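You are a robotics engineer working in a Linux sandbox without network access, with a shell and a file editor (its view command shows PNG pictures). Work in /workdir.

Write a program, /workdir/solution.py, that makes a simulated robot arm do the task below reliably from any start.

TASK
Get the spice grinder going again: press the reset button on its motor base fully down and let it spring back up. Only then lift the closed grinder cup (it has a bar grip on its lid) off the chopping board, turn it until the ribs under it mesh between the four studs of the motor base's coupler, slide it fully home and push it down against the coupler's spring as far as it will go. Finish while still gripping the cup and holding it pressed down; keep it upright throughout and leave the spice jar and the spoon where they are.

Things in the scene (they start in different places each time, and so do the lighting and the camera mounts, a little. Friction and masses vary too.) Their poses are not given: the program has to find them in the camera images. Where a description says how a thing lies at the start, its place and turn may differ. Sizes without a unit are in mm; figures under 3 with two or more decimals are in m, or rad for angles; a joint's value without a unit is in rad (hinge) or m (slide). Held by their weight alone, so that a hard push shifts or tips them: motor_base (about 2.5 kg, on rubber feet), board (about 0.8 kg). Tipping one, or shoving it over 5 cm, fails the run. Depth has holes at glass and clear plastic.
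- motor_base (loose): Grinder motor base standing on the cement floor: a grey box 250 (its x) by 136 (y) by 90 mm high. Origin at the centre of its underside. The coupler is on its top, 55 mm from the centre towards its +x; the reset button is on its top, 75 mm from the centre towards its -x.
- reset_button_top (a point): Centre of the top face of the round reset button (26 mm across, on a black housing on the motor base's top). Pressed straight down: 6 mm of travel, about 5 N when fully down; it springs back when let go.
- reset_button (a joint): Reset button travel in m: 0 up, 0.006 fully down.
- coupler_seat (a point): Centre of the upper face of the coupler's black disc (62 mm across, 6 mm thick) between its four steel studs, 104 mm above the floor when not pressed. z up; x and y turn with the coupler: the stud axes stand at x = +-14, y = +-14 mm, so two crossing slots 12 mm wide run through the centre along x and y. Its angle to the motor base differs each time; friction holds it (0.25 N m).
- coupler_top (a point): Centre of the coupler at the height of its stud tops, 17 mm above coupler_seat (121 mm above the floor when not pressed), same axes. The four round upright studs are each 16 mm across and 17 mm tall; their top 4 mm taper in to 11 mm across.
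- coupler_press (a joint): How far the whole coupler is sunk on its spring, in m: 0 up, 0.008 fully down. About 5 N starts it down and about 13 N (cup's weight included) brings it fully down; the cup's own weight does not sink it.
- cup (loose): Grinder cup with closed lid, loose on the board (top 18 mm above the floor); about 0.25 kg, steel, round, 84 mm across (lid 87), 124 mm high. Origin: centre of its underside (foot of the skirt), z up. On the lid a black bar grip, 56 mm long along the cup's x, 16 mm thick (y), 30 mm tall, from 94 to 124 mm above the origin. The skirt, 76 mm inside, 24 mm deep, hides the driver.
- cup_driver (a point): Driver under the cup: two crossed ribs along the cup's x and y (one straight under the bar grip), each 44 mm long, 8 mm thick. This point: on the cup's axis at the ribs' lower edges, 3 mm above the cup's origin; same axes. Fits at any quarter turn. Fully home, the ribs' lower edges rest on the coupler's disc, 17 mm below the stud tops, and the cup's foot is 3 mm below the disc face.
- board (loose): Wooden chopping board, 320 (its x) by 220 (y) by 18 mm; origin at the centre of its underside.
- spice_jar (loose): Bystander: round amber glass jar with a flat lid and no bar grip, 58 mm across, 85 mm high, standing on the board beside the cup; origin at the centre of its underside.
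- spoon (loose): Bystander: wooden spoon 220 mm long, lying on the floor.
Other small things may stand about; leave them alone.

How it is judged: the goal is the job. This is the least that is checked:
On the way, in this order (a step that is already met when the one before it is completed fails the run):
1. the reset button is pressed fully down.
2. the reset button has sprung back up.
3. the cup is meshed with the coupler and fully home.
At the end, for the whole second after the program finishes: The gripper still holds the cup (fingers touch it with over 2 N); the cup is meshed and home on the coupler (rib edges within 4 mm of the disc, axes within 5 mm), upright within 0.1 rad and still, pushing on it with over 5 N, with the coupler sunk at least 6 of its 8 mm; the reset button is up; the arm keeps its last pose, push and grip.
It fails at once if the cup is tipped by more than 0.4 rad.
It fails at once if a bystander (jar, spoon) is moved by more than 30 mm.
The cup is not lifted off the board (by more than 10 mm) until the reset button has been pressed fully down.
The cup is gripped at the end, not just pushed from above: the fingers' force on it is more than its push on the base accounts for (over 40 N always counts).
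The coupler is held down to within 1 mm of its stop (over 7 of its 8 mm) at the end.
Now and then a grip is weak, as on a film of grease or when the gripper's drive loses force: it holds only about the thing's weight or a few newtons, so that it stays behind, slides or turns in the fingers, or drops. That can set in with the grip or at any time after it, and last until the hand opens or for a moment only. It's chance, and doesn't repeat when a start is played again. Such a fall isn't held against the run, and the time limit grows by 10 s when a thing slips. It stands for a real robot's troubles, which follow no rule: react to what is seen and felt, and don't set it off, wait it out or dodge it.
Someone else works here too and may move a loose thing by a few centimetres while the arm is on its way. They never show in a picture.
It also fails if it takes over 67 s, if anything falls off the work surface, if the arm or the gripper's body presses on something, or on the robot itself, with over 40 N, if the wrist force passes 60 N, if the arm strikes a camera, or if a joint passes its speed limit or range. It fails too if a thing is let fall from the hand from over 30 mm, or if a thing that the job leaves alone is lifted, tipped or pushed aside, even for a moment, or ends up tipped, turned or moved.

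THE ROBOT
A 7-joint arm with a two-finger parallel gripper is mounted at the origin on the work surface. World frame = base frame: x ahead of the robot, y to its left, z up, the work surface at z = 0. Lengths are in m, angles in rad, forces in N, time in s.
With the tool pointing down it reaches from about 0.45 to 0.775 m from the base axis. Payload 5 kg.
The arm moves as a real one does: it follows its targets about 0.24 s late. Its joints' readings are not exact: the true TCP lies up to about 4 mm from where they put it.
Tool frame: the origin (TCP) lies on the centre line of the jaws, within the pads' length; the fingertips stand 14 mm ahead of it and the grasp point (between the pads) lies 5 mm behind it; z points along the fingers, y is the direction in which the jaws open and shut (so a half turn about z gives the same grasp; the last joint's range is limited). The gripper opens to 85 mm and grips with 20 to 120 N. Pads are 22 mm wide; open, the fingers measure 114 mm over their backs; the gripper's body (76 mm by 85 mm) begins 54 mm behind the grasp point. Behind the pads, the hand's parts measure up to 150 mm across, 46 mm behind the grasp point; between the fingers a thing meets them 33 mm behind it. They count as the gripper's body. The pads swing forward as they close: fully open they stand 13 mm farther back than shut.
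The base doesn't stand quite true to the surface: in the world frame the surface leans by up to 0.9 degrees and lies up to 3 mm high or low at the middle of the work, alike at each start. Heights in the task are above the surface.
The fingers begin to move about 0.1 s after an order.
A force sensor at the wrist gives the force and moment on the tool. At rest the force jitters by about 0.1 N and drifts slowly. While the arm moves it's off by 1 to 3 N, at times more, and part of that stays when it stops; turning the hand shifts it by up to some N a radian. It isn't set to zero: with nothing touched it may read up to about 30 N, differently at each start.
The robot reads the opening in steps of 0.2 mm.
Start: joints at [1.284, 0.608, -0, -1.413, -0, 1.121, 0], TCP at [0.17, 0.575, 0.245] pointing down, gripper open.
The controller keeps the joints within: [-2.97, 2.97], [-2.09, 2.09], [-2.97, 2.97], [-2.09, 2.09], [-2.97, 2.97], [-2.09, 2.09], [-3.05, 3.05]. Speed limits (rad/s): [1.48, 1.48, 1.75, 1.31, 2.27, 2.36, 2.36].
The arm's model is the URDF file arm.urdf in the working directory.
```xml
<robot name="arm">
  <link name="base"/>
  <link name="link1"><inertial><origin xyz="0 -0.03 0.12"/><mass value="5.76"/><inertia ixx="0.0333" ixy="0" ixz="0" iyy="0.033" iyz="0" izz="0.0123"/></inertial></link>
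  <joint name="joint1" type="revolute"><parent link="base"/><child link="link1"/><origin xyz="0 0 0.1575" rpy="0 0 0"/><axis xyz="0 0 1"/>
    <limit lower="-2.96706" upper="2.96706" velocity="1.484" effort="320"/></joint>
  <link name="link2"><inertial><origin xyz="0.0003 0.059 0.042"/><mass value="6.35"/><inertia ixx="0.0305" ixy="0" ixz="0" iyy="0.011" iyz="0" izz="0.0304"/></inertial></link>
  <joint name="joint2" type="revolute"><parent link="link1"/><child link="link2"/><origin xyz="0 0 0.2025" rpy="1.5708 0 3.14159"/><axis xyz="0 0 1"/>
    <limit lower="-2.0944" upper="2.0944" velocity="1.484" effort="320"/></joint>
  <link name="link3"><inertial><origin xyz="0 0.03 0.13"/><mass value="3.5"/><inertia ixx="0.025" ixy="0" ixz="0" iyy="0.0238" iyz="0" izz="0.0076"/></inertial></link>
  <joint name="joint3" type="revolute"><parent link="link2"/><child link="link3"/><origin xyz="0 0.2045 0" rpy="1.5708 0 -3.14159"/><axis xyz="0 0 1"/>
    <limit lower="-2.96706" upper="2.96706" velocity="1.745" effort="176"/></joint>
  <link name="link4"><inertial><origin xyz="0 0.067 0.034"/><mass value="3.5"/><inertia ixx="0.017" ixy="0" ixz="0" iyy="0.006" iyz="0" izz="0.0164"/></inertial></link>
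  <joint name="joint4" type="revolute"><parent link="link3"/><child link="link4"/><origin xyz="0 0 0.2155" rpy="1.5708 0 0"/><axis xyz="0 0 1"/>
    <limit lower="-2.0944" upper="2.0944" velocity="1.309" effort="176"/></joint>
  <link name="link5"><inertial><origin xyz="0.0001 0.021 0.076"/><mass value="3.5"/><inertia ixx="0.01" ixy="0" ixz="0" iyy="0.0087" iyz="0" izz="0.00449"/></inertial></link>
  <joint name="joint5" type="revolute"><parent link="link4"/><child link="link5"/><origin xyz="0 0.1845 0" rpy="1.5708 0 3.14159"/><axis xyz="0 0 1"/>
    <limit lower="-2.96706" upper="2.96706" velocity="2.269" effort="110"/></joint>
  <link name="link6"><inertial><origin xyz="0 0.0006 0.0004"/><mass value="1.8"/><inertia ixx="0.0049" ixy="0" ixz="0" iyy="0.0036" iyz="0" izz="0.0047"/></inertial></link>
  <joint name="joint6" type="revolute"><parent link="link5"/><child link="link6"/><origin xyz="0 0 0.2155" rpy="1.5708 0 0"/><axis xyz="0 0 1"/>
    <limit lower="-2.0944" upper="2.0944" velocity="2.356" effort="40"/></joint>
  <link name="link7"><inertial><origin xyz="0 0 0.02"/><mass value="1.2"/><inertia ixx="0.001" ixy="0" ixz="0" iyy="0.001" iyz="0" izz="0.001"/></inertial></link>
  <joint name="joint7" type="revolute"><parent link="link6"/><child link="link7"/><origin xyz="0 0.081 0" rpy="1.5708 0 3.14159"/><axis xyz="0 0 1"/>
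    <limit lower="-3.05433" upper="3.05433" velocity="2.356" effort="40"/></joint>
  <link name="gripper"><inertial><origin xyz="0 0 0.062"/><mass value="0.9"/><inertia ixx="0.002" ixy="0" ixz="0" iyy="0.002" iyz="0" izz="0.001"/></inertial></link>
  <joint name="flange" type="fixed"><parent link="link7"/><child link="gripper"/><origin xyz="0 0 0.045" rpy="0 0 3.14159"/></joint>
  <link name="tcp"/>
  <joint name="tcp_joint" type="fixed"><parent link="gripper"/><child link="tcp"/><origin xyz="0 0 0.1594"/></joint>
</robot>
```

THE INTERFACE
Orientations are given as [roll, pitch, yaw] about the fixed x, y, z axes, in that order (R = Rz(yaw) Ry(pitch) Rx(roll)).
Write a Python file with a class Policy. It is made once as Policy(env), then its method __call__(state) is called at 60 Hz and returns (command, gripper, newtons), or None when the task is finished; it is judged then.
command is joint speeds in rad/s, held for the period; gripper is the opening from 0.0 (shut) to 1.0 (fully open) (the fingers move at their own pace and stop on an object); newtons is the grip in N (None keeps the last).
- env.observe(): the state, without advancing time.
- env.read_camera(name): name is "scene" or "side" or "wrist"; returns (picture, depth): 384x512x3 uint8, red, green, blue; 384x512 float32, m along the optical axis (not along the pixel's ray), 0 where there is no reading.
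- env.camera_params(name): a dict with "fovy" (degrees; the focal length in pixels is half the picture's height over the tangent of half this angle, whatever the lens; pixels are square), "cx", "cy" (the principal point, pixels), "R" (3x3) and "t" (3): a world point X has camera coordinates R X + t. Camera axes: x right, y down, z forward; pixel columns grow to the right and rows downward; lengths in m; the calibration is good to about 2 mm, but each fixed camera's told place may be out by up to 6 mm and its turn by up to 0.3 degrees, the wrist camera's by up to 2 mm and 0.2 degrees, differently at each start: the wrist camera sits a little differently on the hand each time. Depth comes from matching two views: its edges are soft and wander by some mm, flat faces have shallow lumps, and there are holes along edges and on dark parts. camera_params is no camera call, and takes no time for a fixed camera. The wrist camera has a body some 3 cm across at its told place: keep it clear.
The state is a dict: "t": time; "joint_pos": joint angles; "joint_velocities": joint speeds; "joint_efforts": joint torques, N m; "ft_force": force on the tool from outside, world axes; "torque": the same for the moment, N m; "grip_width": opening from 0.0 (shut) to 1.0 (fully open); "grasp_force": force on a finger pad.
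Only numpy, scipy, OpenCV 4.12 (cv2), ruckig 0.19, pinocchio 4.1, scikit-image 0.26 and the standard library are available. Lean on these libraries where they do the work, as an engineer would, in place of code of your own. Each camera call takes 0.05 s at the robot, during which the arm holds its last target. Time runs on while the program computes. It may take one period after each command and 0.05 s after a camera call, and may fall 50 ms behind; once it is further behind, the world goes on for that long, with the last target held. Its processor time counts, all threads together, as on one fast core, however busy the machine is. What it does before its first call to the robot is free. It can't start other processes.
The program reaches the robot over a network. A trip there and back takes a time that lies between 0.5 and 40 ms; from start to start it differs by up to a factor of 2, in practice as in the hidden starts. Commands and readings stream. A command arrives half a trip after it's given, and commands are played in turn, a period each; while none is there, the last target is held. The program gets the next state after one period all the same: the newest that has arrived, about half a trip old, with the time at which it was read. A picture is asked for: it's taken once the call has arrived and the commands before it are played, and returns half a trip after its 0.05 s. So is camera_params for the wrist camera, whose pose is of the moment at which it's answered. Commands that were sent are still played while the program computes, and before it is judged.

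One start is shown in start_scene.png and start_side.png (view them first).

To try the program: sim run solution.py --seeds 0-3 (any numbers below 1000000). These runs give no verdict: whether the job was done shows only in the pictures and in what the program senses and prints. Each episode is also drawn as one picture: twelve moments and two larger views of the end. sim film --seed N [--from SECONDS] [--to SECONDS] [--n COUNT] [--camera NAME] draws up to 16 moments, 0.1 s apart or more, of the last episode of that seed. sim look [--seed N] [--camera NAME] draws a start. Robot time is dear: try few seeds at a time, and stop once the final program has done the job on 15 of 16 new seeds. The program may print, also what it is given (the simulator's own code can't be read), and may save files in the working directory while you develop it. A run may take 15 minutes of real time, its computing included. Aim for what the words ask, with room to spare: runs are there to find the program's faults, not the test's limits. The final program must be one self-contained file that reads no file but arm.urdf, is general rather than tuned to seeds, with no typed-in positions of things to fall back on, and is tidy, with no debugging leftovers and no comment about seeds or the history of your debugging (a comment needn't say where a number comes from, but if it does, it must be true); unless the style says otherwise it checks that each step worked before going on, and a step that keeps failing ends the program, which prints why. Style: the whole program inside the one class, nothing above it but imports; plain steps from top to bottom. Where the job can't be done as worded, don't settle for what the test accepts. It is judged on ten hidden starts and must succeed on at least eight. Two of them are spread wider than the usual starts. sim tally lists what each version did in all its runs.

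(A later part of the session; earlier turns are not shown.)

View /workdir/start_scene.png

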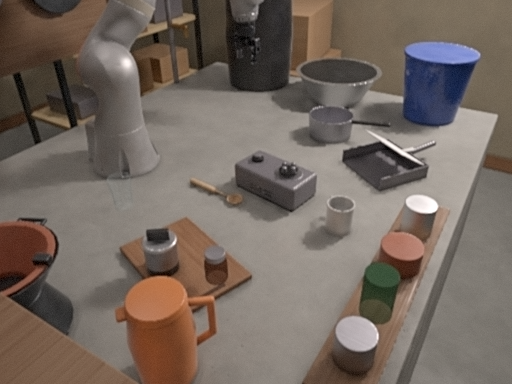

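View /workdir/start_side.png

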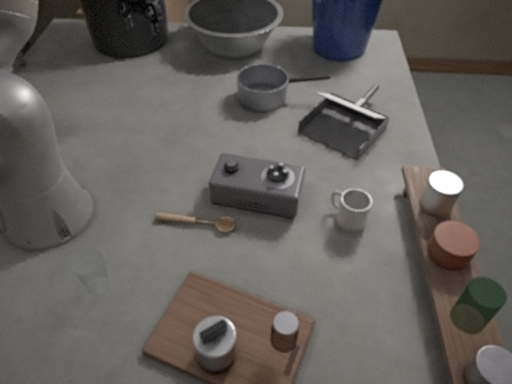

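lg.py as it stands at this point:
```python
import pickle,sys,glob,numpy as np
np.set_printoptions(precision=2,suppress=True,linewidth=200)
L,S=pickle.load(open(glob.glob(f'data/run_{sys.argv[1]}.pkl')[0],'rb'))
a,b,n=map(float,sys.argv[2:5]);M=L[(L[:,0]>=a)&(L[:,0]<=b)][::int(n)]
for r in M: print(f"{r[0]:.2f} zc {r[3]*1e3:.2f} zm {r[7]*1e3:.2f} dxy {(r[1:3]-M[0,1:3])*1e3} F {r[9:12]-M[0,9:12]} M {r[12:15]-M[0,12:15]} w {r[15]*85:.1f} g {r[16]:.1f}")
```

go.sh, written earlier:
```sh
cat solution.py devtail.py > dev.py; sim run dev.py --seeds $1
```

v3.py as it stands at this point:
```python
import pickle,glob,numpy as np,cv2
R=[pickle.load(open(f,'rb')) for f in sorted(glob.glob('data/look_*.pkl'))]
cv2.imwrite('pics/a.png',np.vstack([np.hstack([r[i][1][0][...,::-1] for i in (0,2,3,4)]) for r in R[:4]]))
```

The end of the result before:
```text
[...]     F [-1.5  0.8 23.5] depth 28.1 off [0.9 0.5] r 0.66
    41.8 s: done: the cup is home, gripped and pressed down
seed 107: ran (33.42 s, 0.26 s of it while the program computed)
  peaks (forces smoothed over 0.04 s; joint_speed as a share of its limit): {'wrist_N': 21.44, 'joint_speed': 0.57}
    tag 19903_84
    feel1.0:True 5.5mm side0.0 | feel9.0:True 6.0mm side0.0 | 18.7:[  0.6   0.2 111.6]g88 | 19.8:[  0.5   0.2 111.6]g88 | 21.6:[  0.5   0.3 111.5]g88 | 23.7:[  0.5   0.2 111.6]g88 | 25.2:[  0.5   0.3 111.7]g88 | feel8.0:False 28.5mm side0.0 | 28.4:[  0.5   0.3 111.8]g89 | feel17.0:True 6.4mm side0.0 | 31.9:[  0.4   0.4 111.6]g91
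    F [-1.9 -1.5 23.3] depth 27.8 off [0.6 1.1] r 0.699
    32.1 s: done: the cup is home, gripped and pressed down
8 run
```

```bash
cd /workdir; python3 lg.py 19901_131 20.8 26.2 10 | cut -c1-140; sh go.sh 108-115 | grep -v -e printed
```

```text
20.81 zc 140.38 zm 139.89 dxy [0. 0.] F [0. 0. 0.] M [0. 0. 0.] w 14.2 g 87.8
20.98 zc 140.38 zm 140.18 dxy [0. 0.] F [-0.02  0.06 -0.07] M [ 0.01 -0.01 -0.01] w 14.2 g 87.8
21.19 zc 142.73 zm 140.33 dxy [0. 0.] F [ 0.06  0.21 -0.12] M [ 0.01 -0.01 -0.01] w 15.1 g 48.6
21.36 zc 157.68 zm 142.20 dxy [0. 0.] F [-0.19  0.28 -1.04] M [-0.   -0.01 -0.01] w 15.2 g 35.4
21.52 zc 184.86 zm 152.36 dxy [0. 0.] F [ 0.09  0.05 -0.65] M [ 0.01 -0.01  0.01] w 15.2 g 35.4
21.69 zc 214.03 zm 173.19 dxy [0. 0.] F [ 0.18 -0.09 -0.38] M [ 0.   -0.01 -0.  ] w 15.2 g 35.4
21.86 zc 243.12 zm 199.72 dxy [0. 0.] F [-0.1   0.36 -0.54] M [ 0.   -0.   -0.01] w 15.2 g 35.4
22.02 zc 265.99 zm 227.90 dxy [0. 0.] F [-0.28 -0.22 -0.19] M [ 0.01 -0.   -0.  ] w 15.2 g 35.4
22.19 zc 274.67 zm 252.59 dxy [0. 0.] F [-0.48  0.04  1.03] M [ 0.01 -0.   -0.  ] w 15.2 g 35.4
22.36 zc 275.00 zm 267.23 dxy [0. 0.] F [ 0.29 -0.03  0.61] M [-0.   -0.01 -0.  ] w 15.2 g 35.4
22.52 zc 275.00 zm 272.68 dxy [0. 0.] F [-0.2  -0.08  0.11] M [-0. -0. -0.] w 15.2 g 35.4
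22.69 zc 275.00 zm 274.31 dxy [0. 0.] F [-0.22  0.03 -0.01] M [ 0. -0.  0.] w 15.2 g 35.4
22.92 zc 274.97 zm 274.80 dxy [0. 0.] F [-0.24  0.09  0.04] M [ 0. -0. -0.] w 15.2 g 35.4
23.08 zc 269.70 zm 274.72 dxy [0. 0.] F [-0.11 -0.11  0.09] M [ 0.    0.   -0.01] w 15.2 g 35.4
23.25 zc 250.40 zm 271.07 dxy [0. 0.] F [-0.25 -0.16  1.23] M [ 0.01 -0.   -0.  ] w 15.2 g 35.4
23.42 zc 221.77 zm 257.51 dxy [0. 0.] F [ 0.37 -0.01  1.17] M [0.01 0.   0.  ] w 15.2 g 35.4
23.58 zc 192.60 zm 234.29 dxy [0. 0.] F [-0.1  -0.31  0.2 ] M [ 0.01 -0.01 -0.  ] w 15.2 g 35.4
23.75 zc 163.53 zm 206.89 dxy [0. 0.] F [-0.62 -0.2   0.28] M [ 0.01  0.   -0.01] w 15.2 g 35.4
23.92 zc 140.92 zm 178.49 dxy [0. 0.] F [-0.33 -0.52 -0.42] M [ 0.01  0.   -0.01] w 15.2 g 35.4
24.08 zc 132.51 zm 154.01 dxy [0. 0.] F [-0.2   0.33 -0.87] M [ 0.01 -0.01  0.01] w 15.2 g 35.4
24.25 zc 132.23 zm 139.59 dxy [0. 0.] F [ 0.   -0.23 -0.5 ] M [ 0.01 -0.   -0.01] w 15.2 g 35.4
24.42 zc 132.23 zm 134.30 dxy [0. 0.] F [-0.28 -0.36 -0.09] M [0.   0.01 0.  ] w 15.2 g 35.4
24.58 zc 132.23 zm 132.74 dxy [0. 0.] F [-0.21 -0.14  0.23] M [0.01 0.01 0.01] w 15.2 g 35.4
24.75 zc 132.03 zm 132.31 dxy [0. 0.] F [-0.32 -0.12  0.2 ] M [ 0.01 -0.    0.  ] w 15.2 g 35.4
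24.92 zc 131.03 zm 132.04 dxy [0. 0.] F [-0.09  0.    0.24] M [ 0.01  0.   -0.  ] w 15.2 g 35.4
25.08 zc 130.03 zm 131.34 dxy [0. 0.] F [-0.1  -0.06  0.01] M [ 0.01 -0.   -0.  ] w 15.2 g 35.4
25.25 zc 129.03 zm 130.45 dxy [0. 0.] F [0.1  0.02 0.12] M [ 0.01 -0.   -0.01] w 15.2 g 35.4
25.42 zc 128.03 zm 129.42 dxy [0. 0.] F [ 0.08 -0.09  0.1 ] M [ 0.  0. -0.] w 15.2 g 35.4
25.58 zc 128.13 zm 128.52 dxy [0. 0.] F [0.64 0.61 5.73] M [ 0.13 -0.08  0.01] w 15.2 g 35.2
25.75 zc 128.13 zm 128.09 dxy [0. 0.] F [-0.16 -0.23  2.36] M [ 0.01 -0.   -0.  ] w 26.1 g 0.0
25.92 zc 128.13 zm 128.09 dxy [0. 0.] F [-0.08 -0.14  2.46] M [0.02 0.   0.  ] w 50.8 g 0.0
26.08 zc 128.13 zm 128.11 dxy [0. 0.] F [-0.06 -0.04  2.35] M [ 0.01 -0.01 -0.  ] w 74.4 g 0.0
seed 108: ran (32.02 s, 0.22 s of it while the program computed)
  peaks (forces smoothed over 0.04 s; joint_speed as a share of its limit): {'wrist_N': 21.89, 'joint_speed': 0.57}; upsets: ['motor_base was moved 27 mm at 3.5 s']
    tag 19990_1337
    feel1.0:True 5.3mm side0.0 | feel9.0:True 6.2mm side0.0 | 17.4:[  0.9  -0.3 111.5]g88 | 18.4:[  0.8  -0.4 111.5]g88 | 20.2:[  0.8  -0.5 111.5]g88 | 22.4:[  0.6  -0.5 111.5]g88 | 23.8:[  0.9  -0.4 111.5]g88 | feel8.0:False 28.5mm side0.0 | 27.0:[  0.8  -0.4 111.8]g89 | feel17.0:True 6.5mm side0.0 | 30.4:[  0.8  -0.4 111.5]g91
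    F [-2.2 -1.2 23.7] depth 27.9 off [0.9 1.1] r 0.609
    30.6 s: done: the cup is home, gripped and pressed down
seed 109: ran (33.92 s, 0.17 s of it while the program computed)
  peaks (forces smoothed over 0.04 s; joint_speed as a share of its limit): {'wrist_N': 21.33, 'joint_speed': 0.63}
    tag 19991_740
    feel1.0:True 6.0mm side0.0 | feel9.0:True 6.1mm side0.0 | 18.9:[  0.9   1.5 111.5]g88 | 20.0:[  0.9   1.5 111.5]g88 | 21.9:[  0.8   1.5 111.4]g88 | 24.3:[  0.9   1.6 111.5]g88 | 25.8:[  0.9   1.5 111.5]g88 | feel8.0:False 28.6mm side0.0 | 29.0:[  0.9   1.6 111.7]g89 | feel17.0:True 6.4mm side0.0 | 32.4:[  0.8   1.6 111.4]g91
    F [-2.5  0.1 23.1] depth 27.9 off [0.7 0.9] r 0.704
    32.6 s: done: the cup is home, gripped and pressed down
seed 110: ran (34.26 s, 0.17 s of it while the program computed)
  peaks (forces smoothed over 0.04 s; joint_speed as a share of its limit): {'wrist_N': 21.24, 'joint_speed': 0.63}
    tag 19990_987
    feel1.0:True 7.5mm side0.0 | feel9.0:True 6.1mm side0.0 | 19.2:[  0.4  -0.2 111.8]g88 | 20.3:[  0.4  -0.2 111.8]g88 | 22.1:[  0.5  -0.1 111.7]g88 | 24.5:[  0.2  -0.2 111.8]g88 | 26.0:[  0.4  -0.3 111.8]g88 | feel8.0:False 28.5mm side0.0 | 29.2:[  0.4  -0.3 112. ]g89 | feel17.0:True 6.8mm side0.0 | 32.8:[  0.3  -0.2 111.7]g91
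    F [-2.5  0.4 23.2] depth 28.2 off [0.5 0.8] r 0.678
    32.9 s: done: the cup is home, gripped and pressed down
seed 111: ran (33.46 s, 0.25 s of it while the program computed)
  peaks (forces smoothed over 0.04 s; joint_speed as a share of its limit): {'wrist_N': 20.98, 'joint_speed': 0.63}
    tag 19991_824
    feel1.0:True 6.0mm side0.0 | feel9.0:True 6.0mm side0.0 | 18.7:[  0.8   0.  111.6]g89 | 19.8:[  0.7   0.1 111.7]g88 | 21.6:[  0.8   0.1 111.6]g88 | 23.9:[  0.7  -0.1 111.6]g88 | 25.4:[  0.6   0.2 111.6]g88 | feel8.0:False 28.5mm side0.0 | 28.6:[  0.6   0.2 111.8]g89 | feel17.0:True 6.1mm side0.0 | 31.9:[  0.6   0.3 111.6]g91
    F [-2.  -1.5 23.9] depth 27.6 off [0.7 1.5] r 0.583
    32.1 s: done: the cup is home, gripped and pressed down
seed 112: ran (35.97 s, 0.14 s of it while the program computed)
  peaks (forces smoothed over 0.04 s; joint_speed as a share of its limit): {'wrist_N': 20.62, 'joint_speed': 0.63}
    tag 20045_1694
    18.7 s: the fingers have no firm hold of the bar
    feel1.0:True 6.8mm side0.0 | feel9.0:True 6.1mm side0.0 | 18.7:[  0.7   0.8 111.4]g11 | 21.5:[  0.3   0.7 111.7]g88 | 22.6:[  0.3   0.8 111.6]g88 | 24.4:[  0.3   0.7 111.6]g88 | 26.3:[  0.1   0.5 111.7]g88 | 27.8:[  0.2   0.6 111.7]g88 | feel8.0:False 28.6mm side0.0 | 31.0:[  0.3   0.7 111.9]g89 | feel17.0:True 6.4mm side0.0 | 34.5:[  0.1   0.7 111.6]g91
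    F [-2.1 -0.8 23.9] depth 27.9 off [0.8 1.3] r 0.658
    34.6 s: done: the cup is home, gripped and pressed down
seed 113: ran (31.99 s, 0.2 s of it while the program computed)
  peaks (forces smoothed over 0.04 s; joint_speed as a share of its limit): {'wrist_N': 21.59, 'joint_speed': 0.61}
    tag 20048_792
    feel1.0:True 6.0mm side0.0 | feel9.0:True 6.1mm side0.0 | 17.7:[  0.8  -0.1 111.6]g88 | 18.8:[  0.9   0.  111.6]g88 | 20.6:[  0.9  -0.1 111.6]g88 | 22.4:[  0.9  -0.2 111.6]g88 | 23.9:[  0.9  -0.  111.6]g88 | feel8.0:False 28.5mm side0.0 | 27.1:[  0.9  -0.  111.8]g89 | feel17.0:True 6.2mm side0.0 | 30.5:[  0.8  -0.  111.5]g91
    F [-2.1 -0.5 23.9] depth 27.6 off [0.6 1.7] r 0.569
    30.6 s: done: the cup is home, gripped and pressed down
seed 114: ran (33.81 s, 0.17 s of it while the program computed)
  peaks (forces smoothed over 0.04 s; joint_speed as a share of its limit): {'wrist_N': 21.81, 'joint_speed': 0.57}
    tag 20048_220
    feel1.0:True 5.4mm side0.0 | feel9.0:True 6.1mm side0.0 | 19.2:[  0.6  -0.2 111.7]g88 | 20.3:[  0.6  -0.2 111.7]g88 | 22.2:[  0.5  -0.1 111.6]g88 | 24.1:[  0.5  -0.1 111.7]g88 | 25.6:[  0.6  -0.2 111.8]g88 | feel8.0:False 28.5mm side0.0 | 28.8:[  0.5  -0.1 112. ]g89 | feel17.0:True 6.6mm side0.0 | 32.2:[  0.4  -0.2 111.7]g91
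    F [-2.2 -0.2 23.6] depth 28.0 off [0.8 0.7] r 0.61
    32.4 s: done: the cup is home, gripped and pressed down
seed 115: ran (32.08 s, 0.25 s of it while the program computed)
  peaks (forces smoothed over 0.04 s; joint_speed as a share of its limit): {'wrist_N': 20.59, 'joint_speed': 0.57}
    tag 20049_232
    feel1.0:True 2.7mm side0.0 | feel9.0:True 6.1mm side0.0 | 18.0:[  0.7  -0.4 111.3]g88 | 19.1:[  0.7  -0.4 111.3]g88 | 21.0:[  0.7  -0.5 111.2]g88 | 22.6:[  0.9  -0.4 111.3]g88 | 24.1:[  0.7  -0.3 111.4]g88 | feel8.0:False 28.4mm side0.0 | 27.3:[  0.7  -0.4 111.6]g89 | feel17.0:True 5.7mm side0.0 | 30.6:[  0.7  -0.4 111.3]g91
    F [-2.4  0.7 23.3] depth 27.1 off [0.6 0.9] r 0.681
    30.7 s: done: the cup is home, gripped and pressed down
seed 108 drawn, picture: /workdir/pics/film_44_108.png
seed 109 drawn, picture: /workdir/pics/film_44_109.png
seed 110 drawn, picture: /workdir/pics/film_44_110.png
seed 111 drawn, picture: /workdir/pics/film_44_111.png
seed 112 drawn, picture: /workdir/pics/film_44_112.png
seed 113 drawn, picture: /workdir/pics/film_44_113.png
seed 114 drawn, picture: /workdir/pics/film_44_114.png
seed 115 drawn, picture: /workdir/pics/film_44_115.png
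8 run
```

```bash
cd /workdir; python3 - <<'E'
import cv2,glob,numpy as np
ims=[cv2.resize(cv2.imread(sorted(glob.glob(f'pics/film_*_{s}.png'))[-1])[675:,600:],(500,375)) for s in range(100,116)]
cv2.imwrite('pics/a.png',np.vstack([np.hstack(ims[i:i+4]) for i in range(0,16,4)]))
E
sed -n 1,250p solution.py
```

View /workdir/pics/a.png

```text
import cv2
import numpy as np
import pinocchio as pin
import ruckig
from scipy import ndimage, optimize


class Policy:
    """Presses the grinder's reset button, then meshes the cup with the coupler and holds it down.

    The steps are generators that yield one joint-speed command per period and return whether
    they worked. A pose is (x, y, z, yaw, a, b): the TCP's place and turn, with the tool pointing
    down, square to a surface of slopes a and b. A plane is (a, b, c), with z = ax + by + c.
    """

    DT = 1 / 60
    SETTLE = 0.55           # time for the lagging arm to reach its target
    TRAVEL_Z = 0.275        # TCP height at which the held cup clears the coupler, the jar and the like
    FINGERTIP = 0.014       # fingertips ahead of the TCP
    GRIP_HEIGHT = 0.0175    # TCP above the lid when gripping the bar
    GRIP_FORCE = 90.0
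    HOLD_FORCE = 24.0       # final push, well above the 13 N that bottoms the coupler

    BASE_HEIGHT = 0.090
    BOARD_HEIGHT = 0.018
    LID_HEIGHT = 0.094      # lid above the cup's foot
    LID_RADIUS = 0.0413     # of the lid's flat top, as the depth camera sees it
    BAR_HEIGHT = 0.030      # bar's top above the lid
    BAR_THICKNESS = 0.016
    HOME_DEPTH = 0.020      # cup's foot below the stud tops when home
    COUPLER_TRAVEL = 0.008

    def __init__(self, env):
        cv2.setNumThreads(1)
        self.env = env
        self.model = pin.buildModelFromUrdf("arm.urdf")
        self.data = self.model.createData()
        self.tcp = self.model.getFrameId("tcp")
        self.q_low, self.q_high = self.model.lowerPositionLimit + 0.025, self.model.upperPositionLimit - 0.025
        self.q_high[3] = -0.25                          # the elbow never straightens
        self.state = env.observe()
        self.q = np.array(self.state["joint_pos"], float)
        start = self.tool(self.q)
        self.pose = np.array([*start.translation, np.arctan2(start.rotation[1, 0], start.rotation[0, 0]), 0, 0])
        self.opening = 1.0
        self.floor_slopes = np.zeros(2)
        self.button = self.coupler = self.cup = None    # as last seen by the wrist camera
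        self.cup_place = None                           # where the cup was last seen or felt
        self.grasp = None                               # the cup in the tool frame when it was gripped
        self.rest = None                                # force reading with nothing touched
        self.steps = self.job()

    def __call__(self, state):
        self.state = state
        if self.grasp is not None and self.holding_firmly():
            self.cup_place = self.tool().translation[:2]
        speeds = next(self.steps, None)
        return None if speeds is None else (speeds, self.opening, self.GRIP_FORCE)

    # ------------------------------------------------------------------ the job

    def job(self):
        for _ in range(3):
            if (yield from self.find_base()) and (yield from self.press_button()):
                break
        else:
            return self.report("giving up: the reset button could not be pressed and released")

        for _ in range(5):
            if not (yield from self.find_cup()):
                continue
            if not (yield from self.grip_cup()):
                continue
            if not self.cup_is_home():
                if not (yield from self.lift_cup()):
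                    continue
                if not (yield from self.mesh_cup()):
                    if self.holding():
                        return self.report("giving up: the cup does not mesh with the coupler")
                    continue
            if (yield from self.press_cup_down()):
                return self.report("done: the cup is home, gripped and pressed down")
        return self.report("giving up: the cup could not be gripped and brought home")

    def report(self, text):
        """Prints the text. Returns False, so that a failing step can end with it."""
        print(f"{self.state['t']:.1f} s: {text}")
        return False

    def find_base(self):
        """Finds the motor base with the fixed cameras, then its button and coupler from above."""
        self.opening = 1.0
        yield from self.step_aside()
        survey = self.survey()
        self.cup_place = self.spot_cup(survey)
        spot = self.spot_base(survey)
        if spot is None:
            return self.report("the fixed cameras do not show the motor base")
        centre, yaw = spot
        yield from self.travel(centre, self.nearest(yaw, self.bearing(centre), np.pi))
        cloud = self.wrist_view()
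        self.button = self.see_button(cloud, centre, 0.14)
        self.coupler = self.see_coupler(cloud, centre, 0.14)
        if self.button is None or self.coupler is None:
            return self.report("the wrist camera does not show the button and the coupler")
        return True

    def press_button(self):
        """Pushes the button to its stop with the shut fingers and sees that it comes back up."""
        hover = self.button["z"] + self.FINGERTIP + 0.065
        yield from self.move(self.button["xy"], hover)
        seen = self.see_button(self.wrist_view(), self.button["xy"], 0.07)
        for _ in range(3):
            if seen is None:
                return self.report("lost sight of the button")
            button, touch = seen, seen["z"] + self.FINGERTIP
            self.opening = 0.0
            yield from self.move(button["xy"], touch + 0.005, speed=0.2)
            yield from self.zero_force()
            touched = yield from self.feel_down(1.0, 0.010, touch - 0.006)
            top = self.tool().translation[2]
            stopped = touched and (yield from self.feel_down(9.0, 0.004, top - 0.010))
            stroke = top - self.tool().translation[2]
            yield from self.wait(0.2)
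            yield from self.move(button["xy"], touch + 0.02, settle=False)
            self.opening = 1.0    # shut fingers would hide the button
            yield from self.move(button["xy"], hover)
            seen = self.see_button(self.wrist_view(), button["xy"], 0.07)
            if seen is None or np.linalg.norm(seen["xy"] - button["xy"]) > 0.008:
                self.report("the button has moved")
            elif not stopped or stroke < 0.004:
                self.report("the button's stroke and stop were not felt")
            elif seen["height"] < self.button["height"] - 0.002:
                self.report("the button did not spring back")
            else:
                self.coupler["xy"] += seen["xy"] - self.button["xy"]
                return True
        return False

    def find_cup(self):
        """Looks for the cup where it last was; failing that, with the fixed cameras."""
        self.opening = 1.0
        if self.cup_place is None:
            yield from self.step_aside()
            self.cup_place = self.spot_cup(self.survey())
            if self.cup_place is None:
                return self.report("the fixed cameras do not show an upright cup")
        if np.linalg.norm(self.cup_place - self.pose[:2]) > 0.02:
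            yield from self.travel(self.cup_place, self.bearing(self.cup_place))
        else:
            yield from self.wait(0.7)
        return self.look_at_cup()

    def look_at_cup(self):
        self.cup = self.see_cup(self.wrist_view(), self.cup_place)
        self.cup_place = None if self.cup is None else self.cup["xy"]
        return self.cup is not None or self.report("the wrist camera does not show the cup")

    def grip_cup(self):
        """Comes down around the bar, looking again at each stop in case the cup was moved, and grips."""
        stops, yaw = [self.GRIP_HEIGHT], self.pose[3]
        if self.pose[2] > self.cup["z"] + 0.04:
            stops, yaw = [self.GRIP_HEIGHT + 0.04, self.GRIP_HEIGHT], self.bearing(self.cup["xy"])
        for height in stops:
            for _ in range(3):
                aim, yaw = self.cup["xy"], self.nearest(self.cup["yaw"], yaw, np.pi)
                leaning = np.linalg.norm(self.cup["slopes"] - self.floor_slopes) > 0.04
                slopes = self.cup["slopes"] if leaning else self.floor_slopes
                arrived = yield from self.move(aim - height * slopes, self.cup["z"] + height, yaw, slopes, speed=0.25)
                if not self.look_at_cup():
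                    return False
                if arrived and np.linalg.norm(self.cup["xy"] - aim) < 0.003:
                    break
            else:
                return self.report("could not line the fingers up with the bar")
        yield from self.zero_force()
        self.opening = 0.0
        yield from self.wait(1.0)
        self.grasp = self.cup_in_hand(self.wrist_view())
        if self.grasp is None or not self.holding_firmly():
            self.opening = 1.0
            return self.report("the fingers have no firm hold of the bar")
        return True

    def cup_is_home(self):
        """Whether the cup, as last seen, is on the coupler's axis and as low as only meshing lets it go."""
        depth = self.coupler["z"] - (self.cup["z"] - self.LID_HEIGHT)
        return (np.linalg.norm(self.cup["xy"] - self.coupler["xy"]) < 0.008
                and self.HOME_DEPTH - 0.002 < depth < self.HOME_DEPTH + self.COUPLER_TRAVEL)

    def lift_cup(self):
        """Lifts a little, then to the travel height; a cup that slips is set down again."""
        start = self.pose.copy()
        for z in (start[2] + 0.012, max(self.TRAVEL_Z, start[2] + 0.05)):
            yield from self.move(start[:2], z, slopes=start[4:], speed=0.25)
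            held = self.cup_in_hand(self.wrist_view())
            if not self.holding_firmly() or self.has_slipped(held):
                break
        else:
            return True
        self.report("the cup slipped while it was lifted")
        if self.holding():
            slide = 0.02 if held is None else held["foot"][2] - self.grasp["foot"][2]
            yield from self.move(start[:2], min(start[2] + slide + 0.004, z), slopes=start[4:], speed=0.25)
            yield from self.feel_down(2.0, 0.006, start[2] - 0.002)
        return False

    def mesh_cup(self):
        """Lines the ribs up with the slots and slides the cup home, backing off if it lands on top."""
        for _ in range(4):
            held = yield from self.look_past_cup()
            if held is None:
                return False
            yield from self.move(*self.over_coupler(held, 0.025))
            yield from self.zero_force()
            held = self.cup_in_hand(self.wrist_view())
            if held is None:
                continue
            xy, z, yaw, slopes = self.over_coupler(held, 0.004)
            if (yield from self.move(xy, z, yaw, slopes, speed=0.15, settle=False)):
                yield from self.feel_down(8.0, 0.012, z - 0.004 - self.HOME_DEPTH - 0.002)
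            yield from self.wait(0.3)
            self.cup = self.see_held_cup(self.wrist_view())
            if self.cup is not None and self.cup_is_home():
                return True
            self.report("the cup did not slide home")
        return False

    def over_coupler(self, held, height):
        """The pose that has the held cup upright, its ribs over the slots and its foot that high over the studs."""
        yaw = self.nearest(self.coupler["yaw"], self.pose[3], np.pi / 2)
        slopes = self.floor_slopes + (self.orientation(yaw, (0, 0)) @ held["axis"])[:2]
        foot = self.orientation(yaw, slopes) @ held["foot"]
        return self.coupler["xy"] - foot[:2], self.coupler["z"] + height - foot[2], yaw, slopes

    def look_past_cup(self):
        """Stops short of the coupler, where the wrist camera sees it beside the cup; returns the cup in hand."""
        xy = self.coupler["xy"]
        yaw = self.nearest(self.coupler["yaw"], self.bearing(xy), np.pi / 2)
        for short in (0.085, 0.12, 0.05):
            yield from self.travel(xy - short * np.array([np.cos(yaw), np.sin(yaw)]), yaw)
            cloud = self.wrist_view()
            held, coupler = self.cup_in_hand(cloud), self.see_coupler(cloud, xy, 0.07)
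            if not self.holding():
                self.report("the cup was dropped")
                return None
            if held is not None and coupler is not None:
                self.coupler = coupler
                return held
        self.report("the wrist camera does not show both the held cup and the coupler")
```

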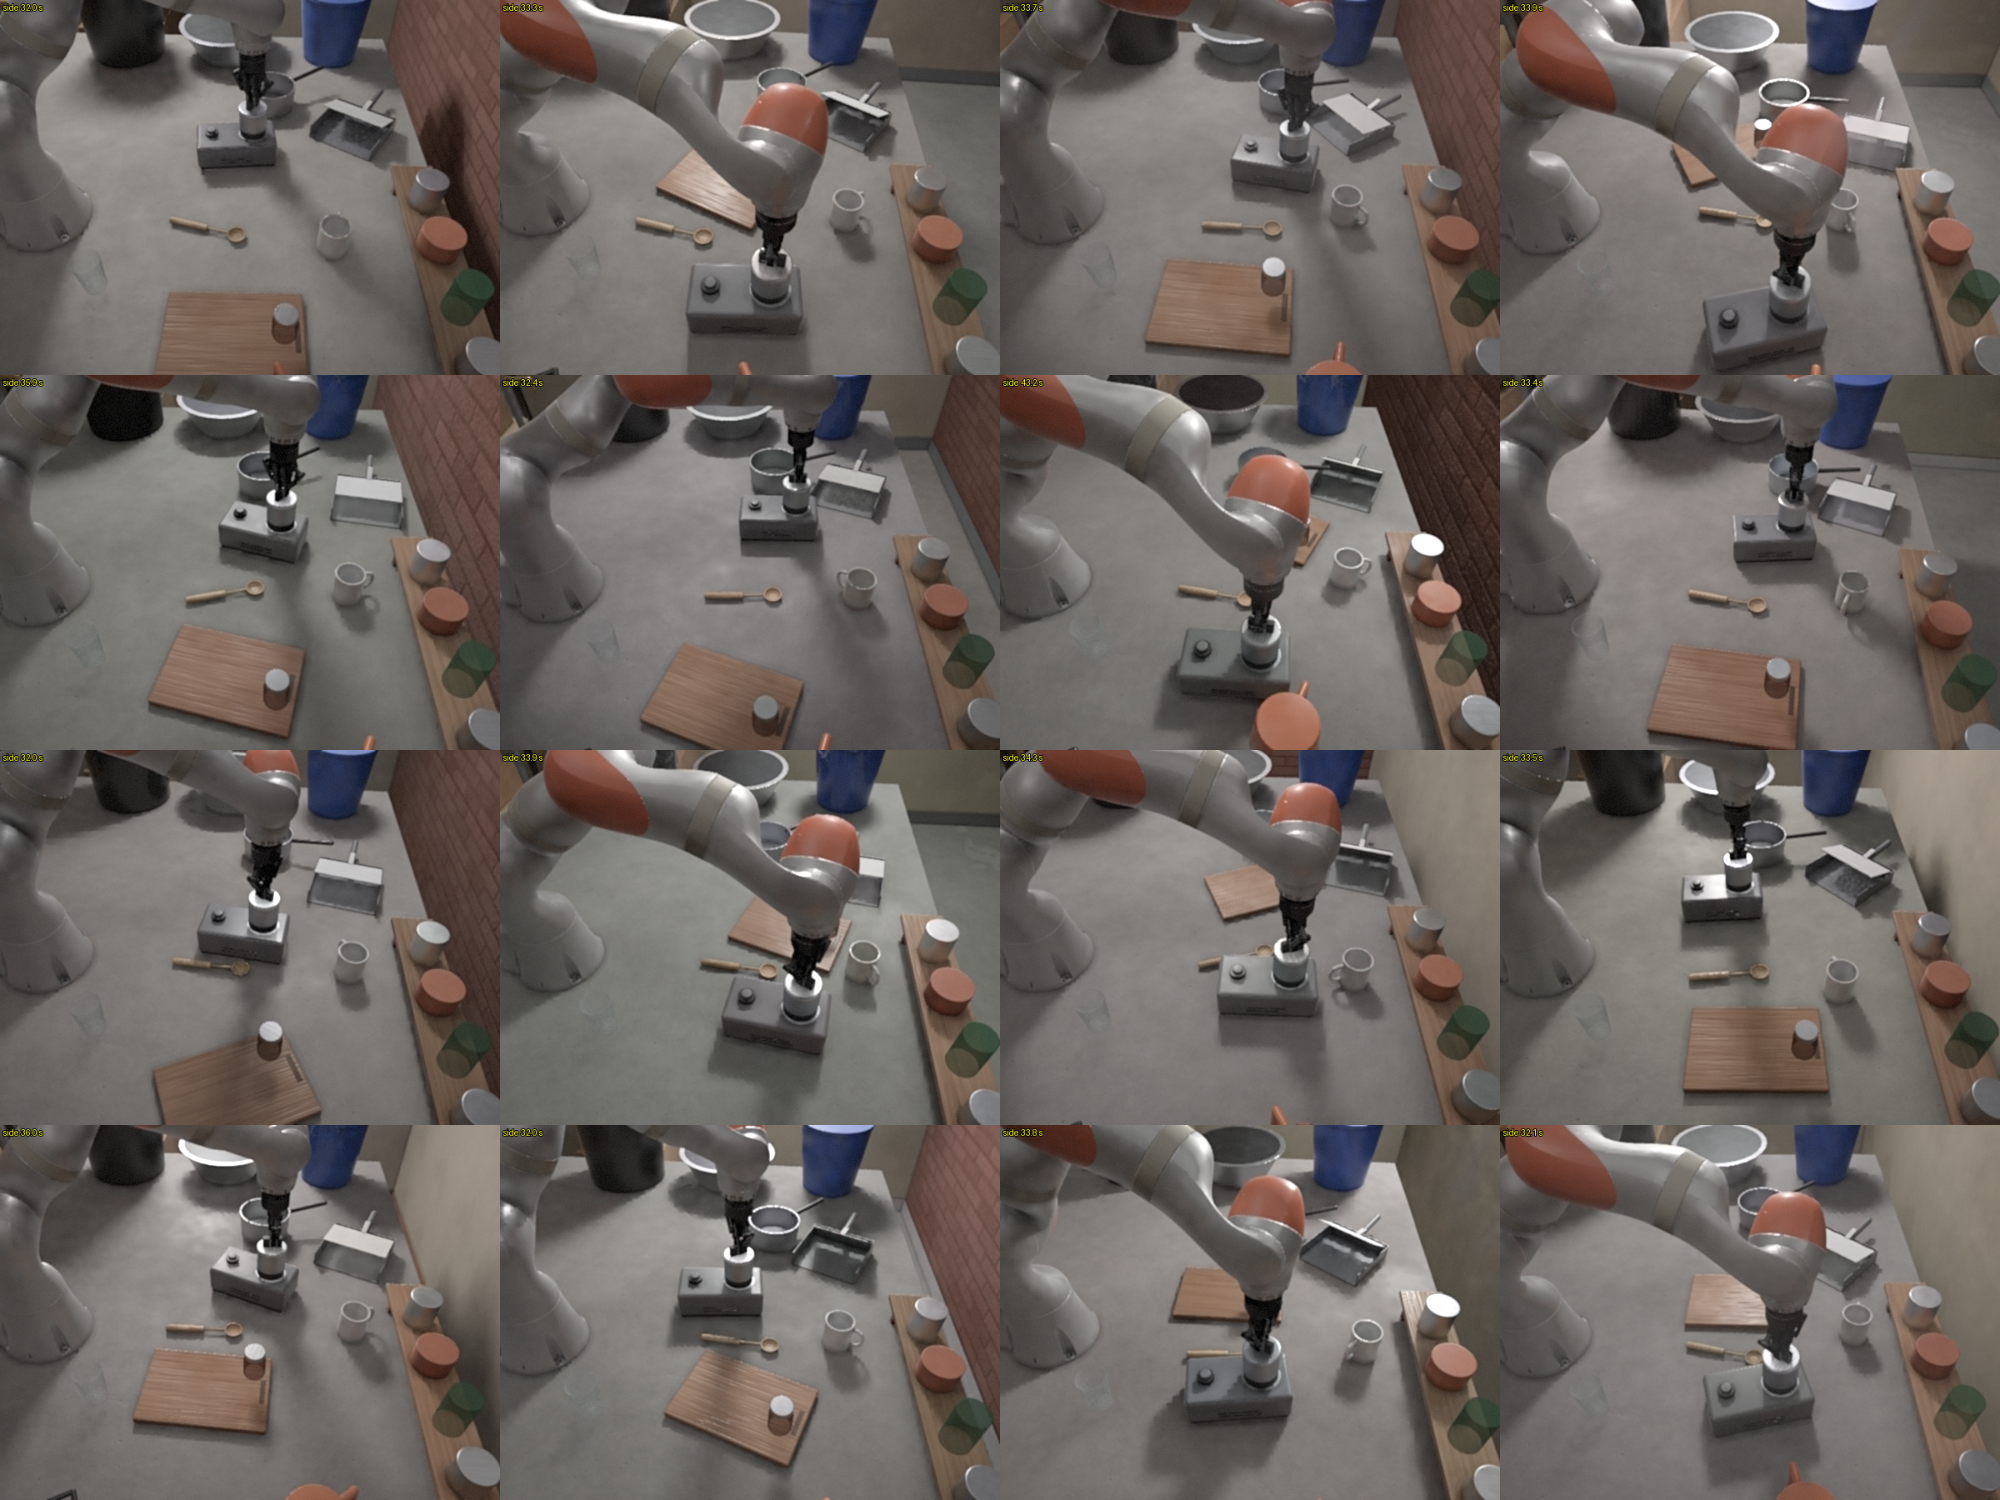

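```bash
cd /workdir; sim run solution.py --seeds 200-201; sim tally; mkdir -p dev && mv core.py probe*.py v?.py edit?.py dev*.py fault.py lg.py go.sh data dev/; rm -rf __pycache__; ls
```

```text
seed 200: ran (31.48 s, 0.22 s of it while the program computed)
  peaks (forces smoothed over 0.04 s; joint_speed as a share of its limit): {'wrist_N': 20.55, 'joint_speed': 0.57}
  printed:
    30.2 s: done: the cup is home, gripped and pressed down
seed 201: ran (32.81 s, 0.17 s of it while the program computed)
  peaks (forces smoothed over 0.04 s; joint_speed as a share of its limit): {'wrist_N': 21.63, 'joint_speed': 0.63}
  printed:
    31.5 s: done: the cup is home, gripped and pressed down
seed 200 drawn, picture: /workdir/pics/film_46_200.png
seed 201 drawn, picture: /workdir/pics/film_46_201.png
2 run
version 1, probe0.py: 8 runs, on seeds 0-7; peak wrist force 0 N, highest fall 0 mm, largest shift of a thing to be left alone 0 mm
version 2, probe1.py: 6 runs, on seeds 0-5; peak wrist force 3 N, highest fall 0 mm, largest shift of a thing to be left alone 0 mm
version 3, dev.py: 2 runs, on seeds 0-1; peak wrist force 23 N, highest fall 0 mm, largest shift of a thing to be left alone 0 mm
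version 4, dev.py: 6 runs, on seeds 2-7; peak wrist force 22 N, highest fall 0 mm, largest shift of a thing to be left alone 0 mm
version 5, dev_jam.py: 2 runs, on seeds 8-9; peak wrist force 21 N, highest fall 0 mm, largest shift of a thing to be left alone 0 mm
version 6, dev_small.py: 2 runs, on seeds 10-11; peak wrist force 24 N, highest fall 0 mm, largest shift of a thing to be left alone 0 mm
version 7, dev_drop.py: 2 runs, on seeds 12-13; peak wrist force 21 N, highest fall 126 mm, largest shift of a thing to be left alone 208 mm
version 8, dev.py: 16 runs, on seeds 100-115; peak wrist force 24 N, highest fall 0 mm, largest shift of a thing to be left alone 0 mm
version 9, solution.py as it stands: 2 runs, on seeds 200-201; peak wrist force 22 N, highest fall 0 mm, largest shift of a thing to be left alone 0 mm
arm.urdf
dev
pics
solution.py
start_scene.png
start_side.png
```

View /workdir/pics/film_28_12.png

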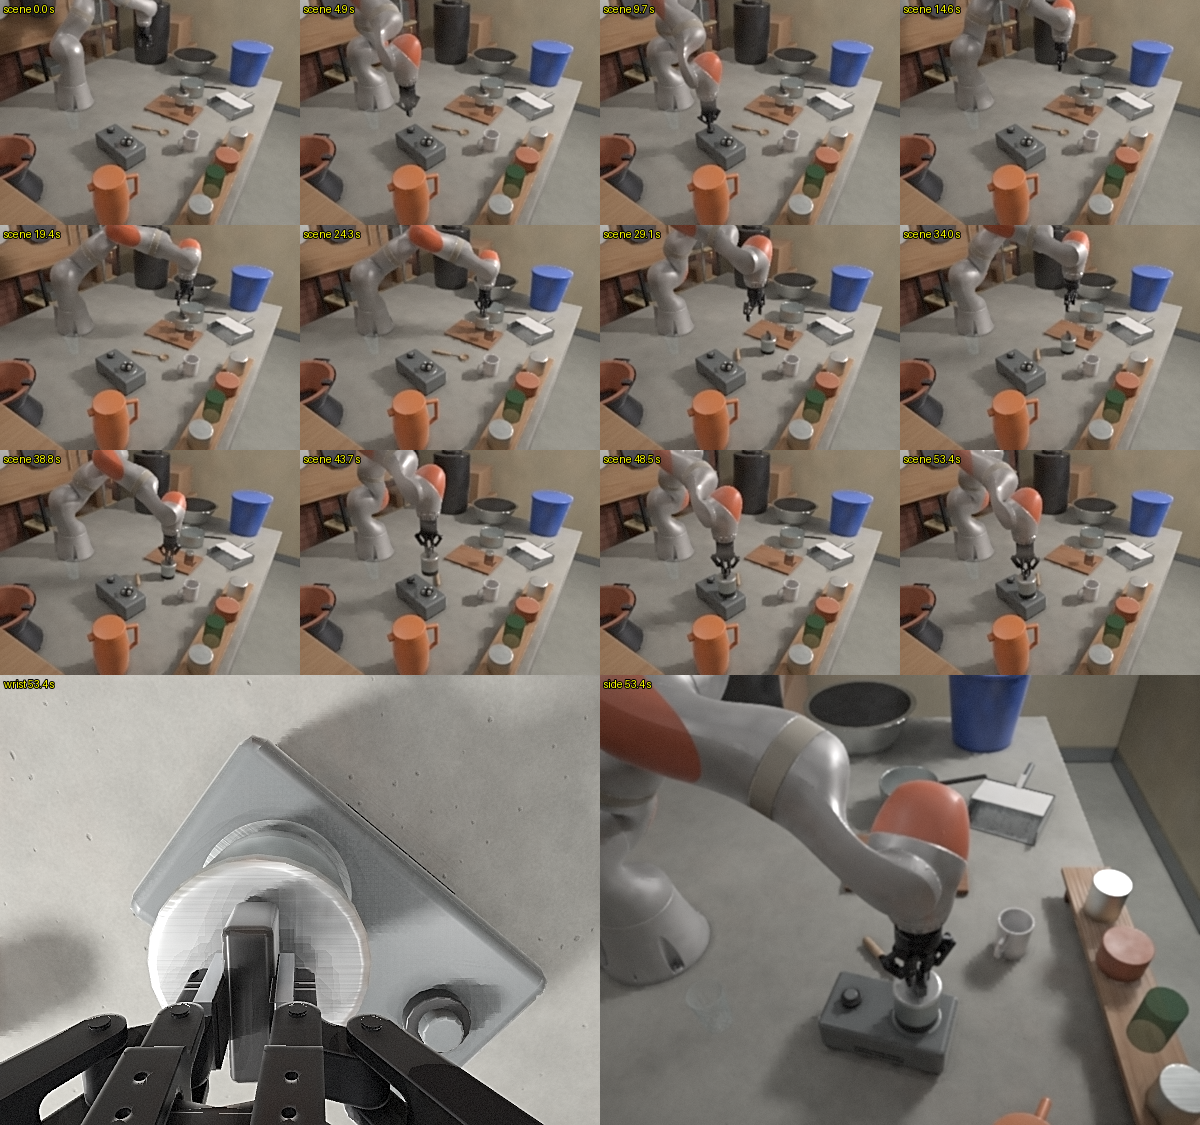

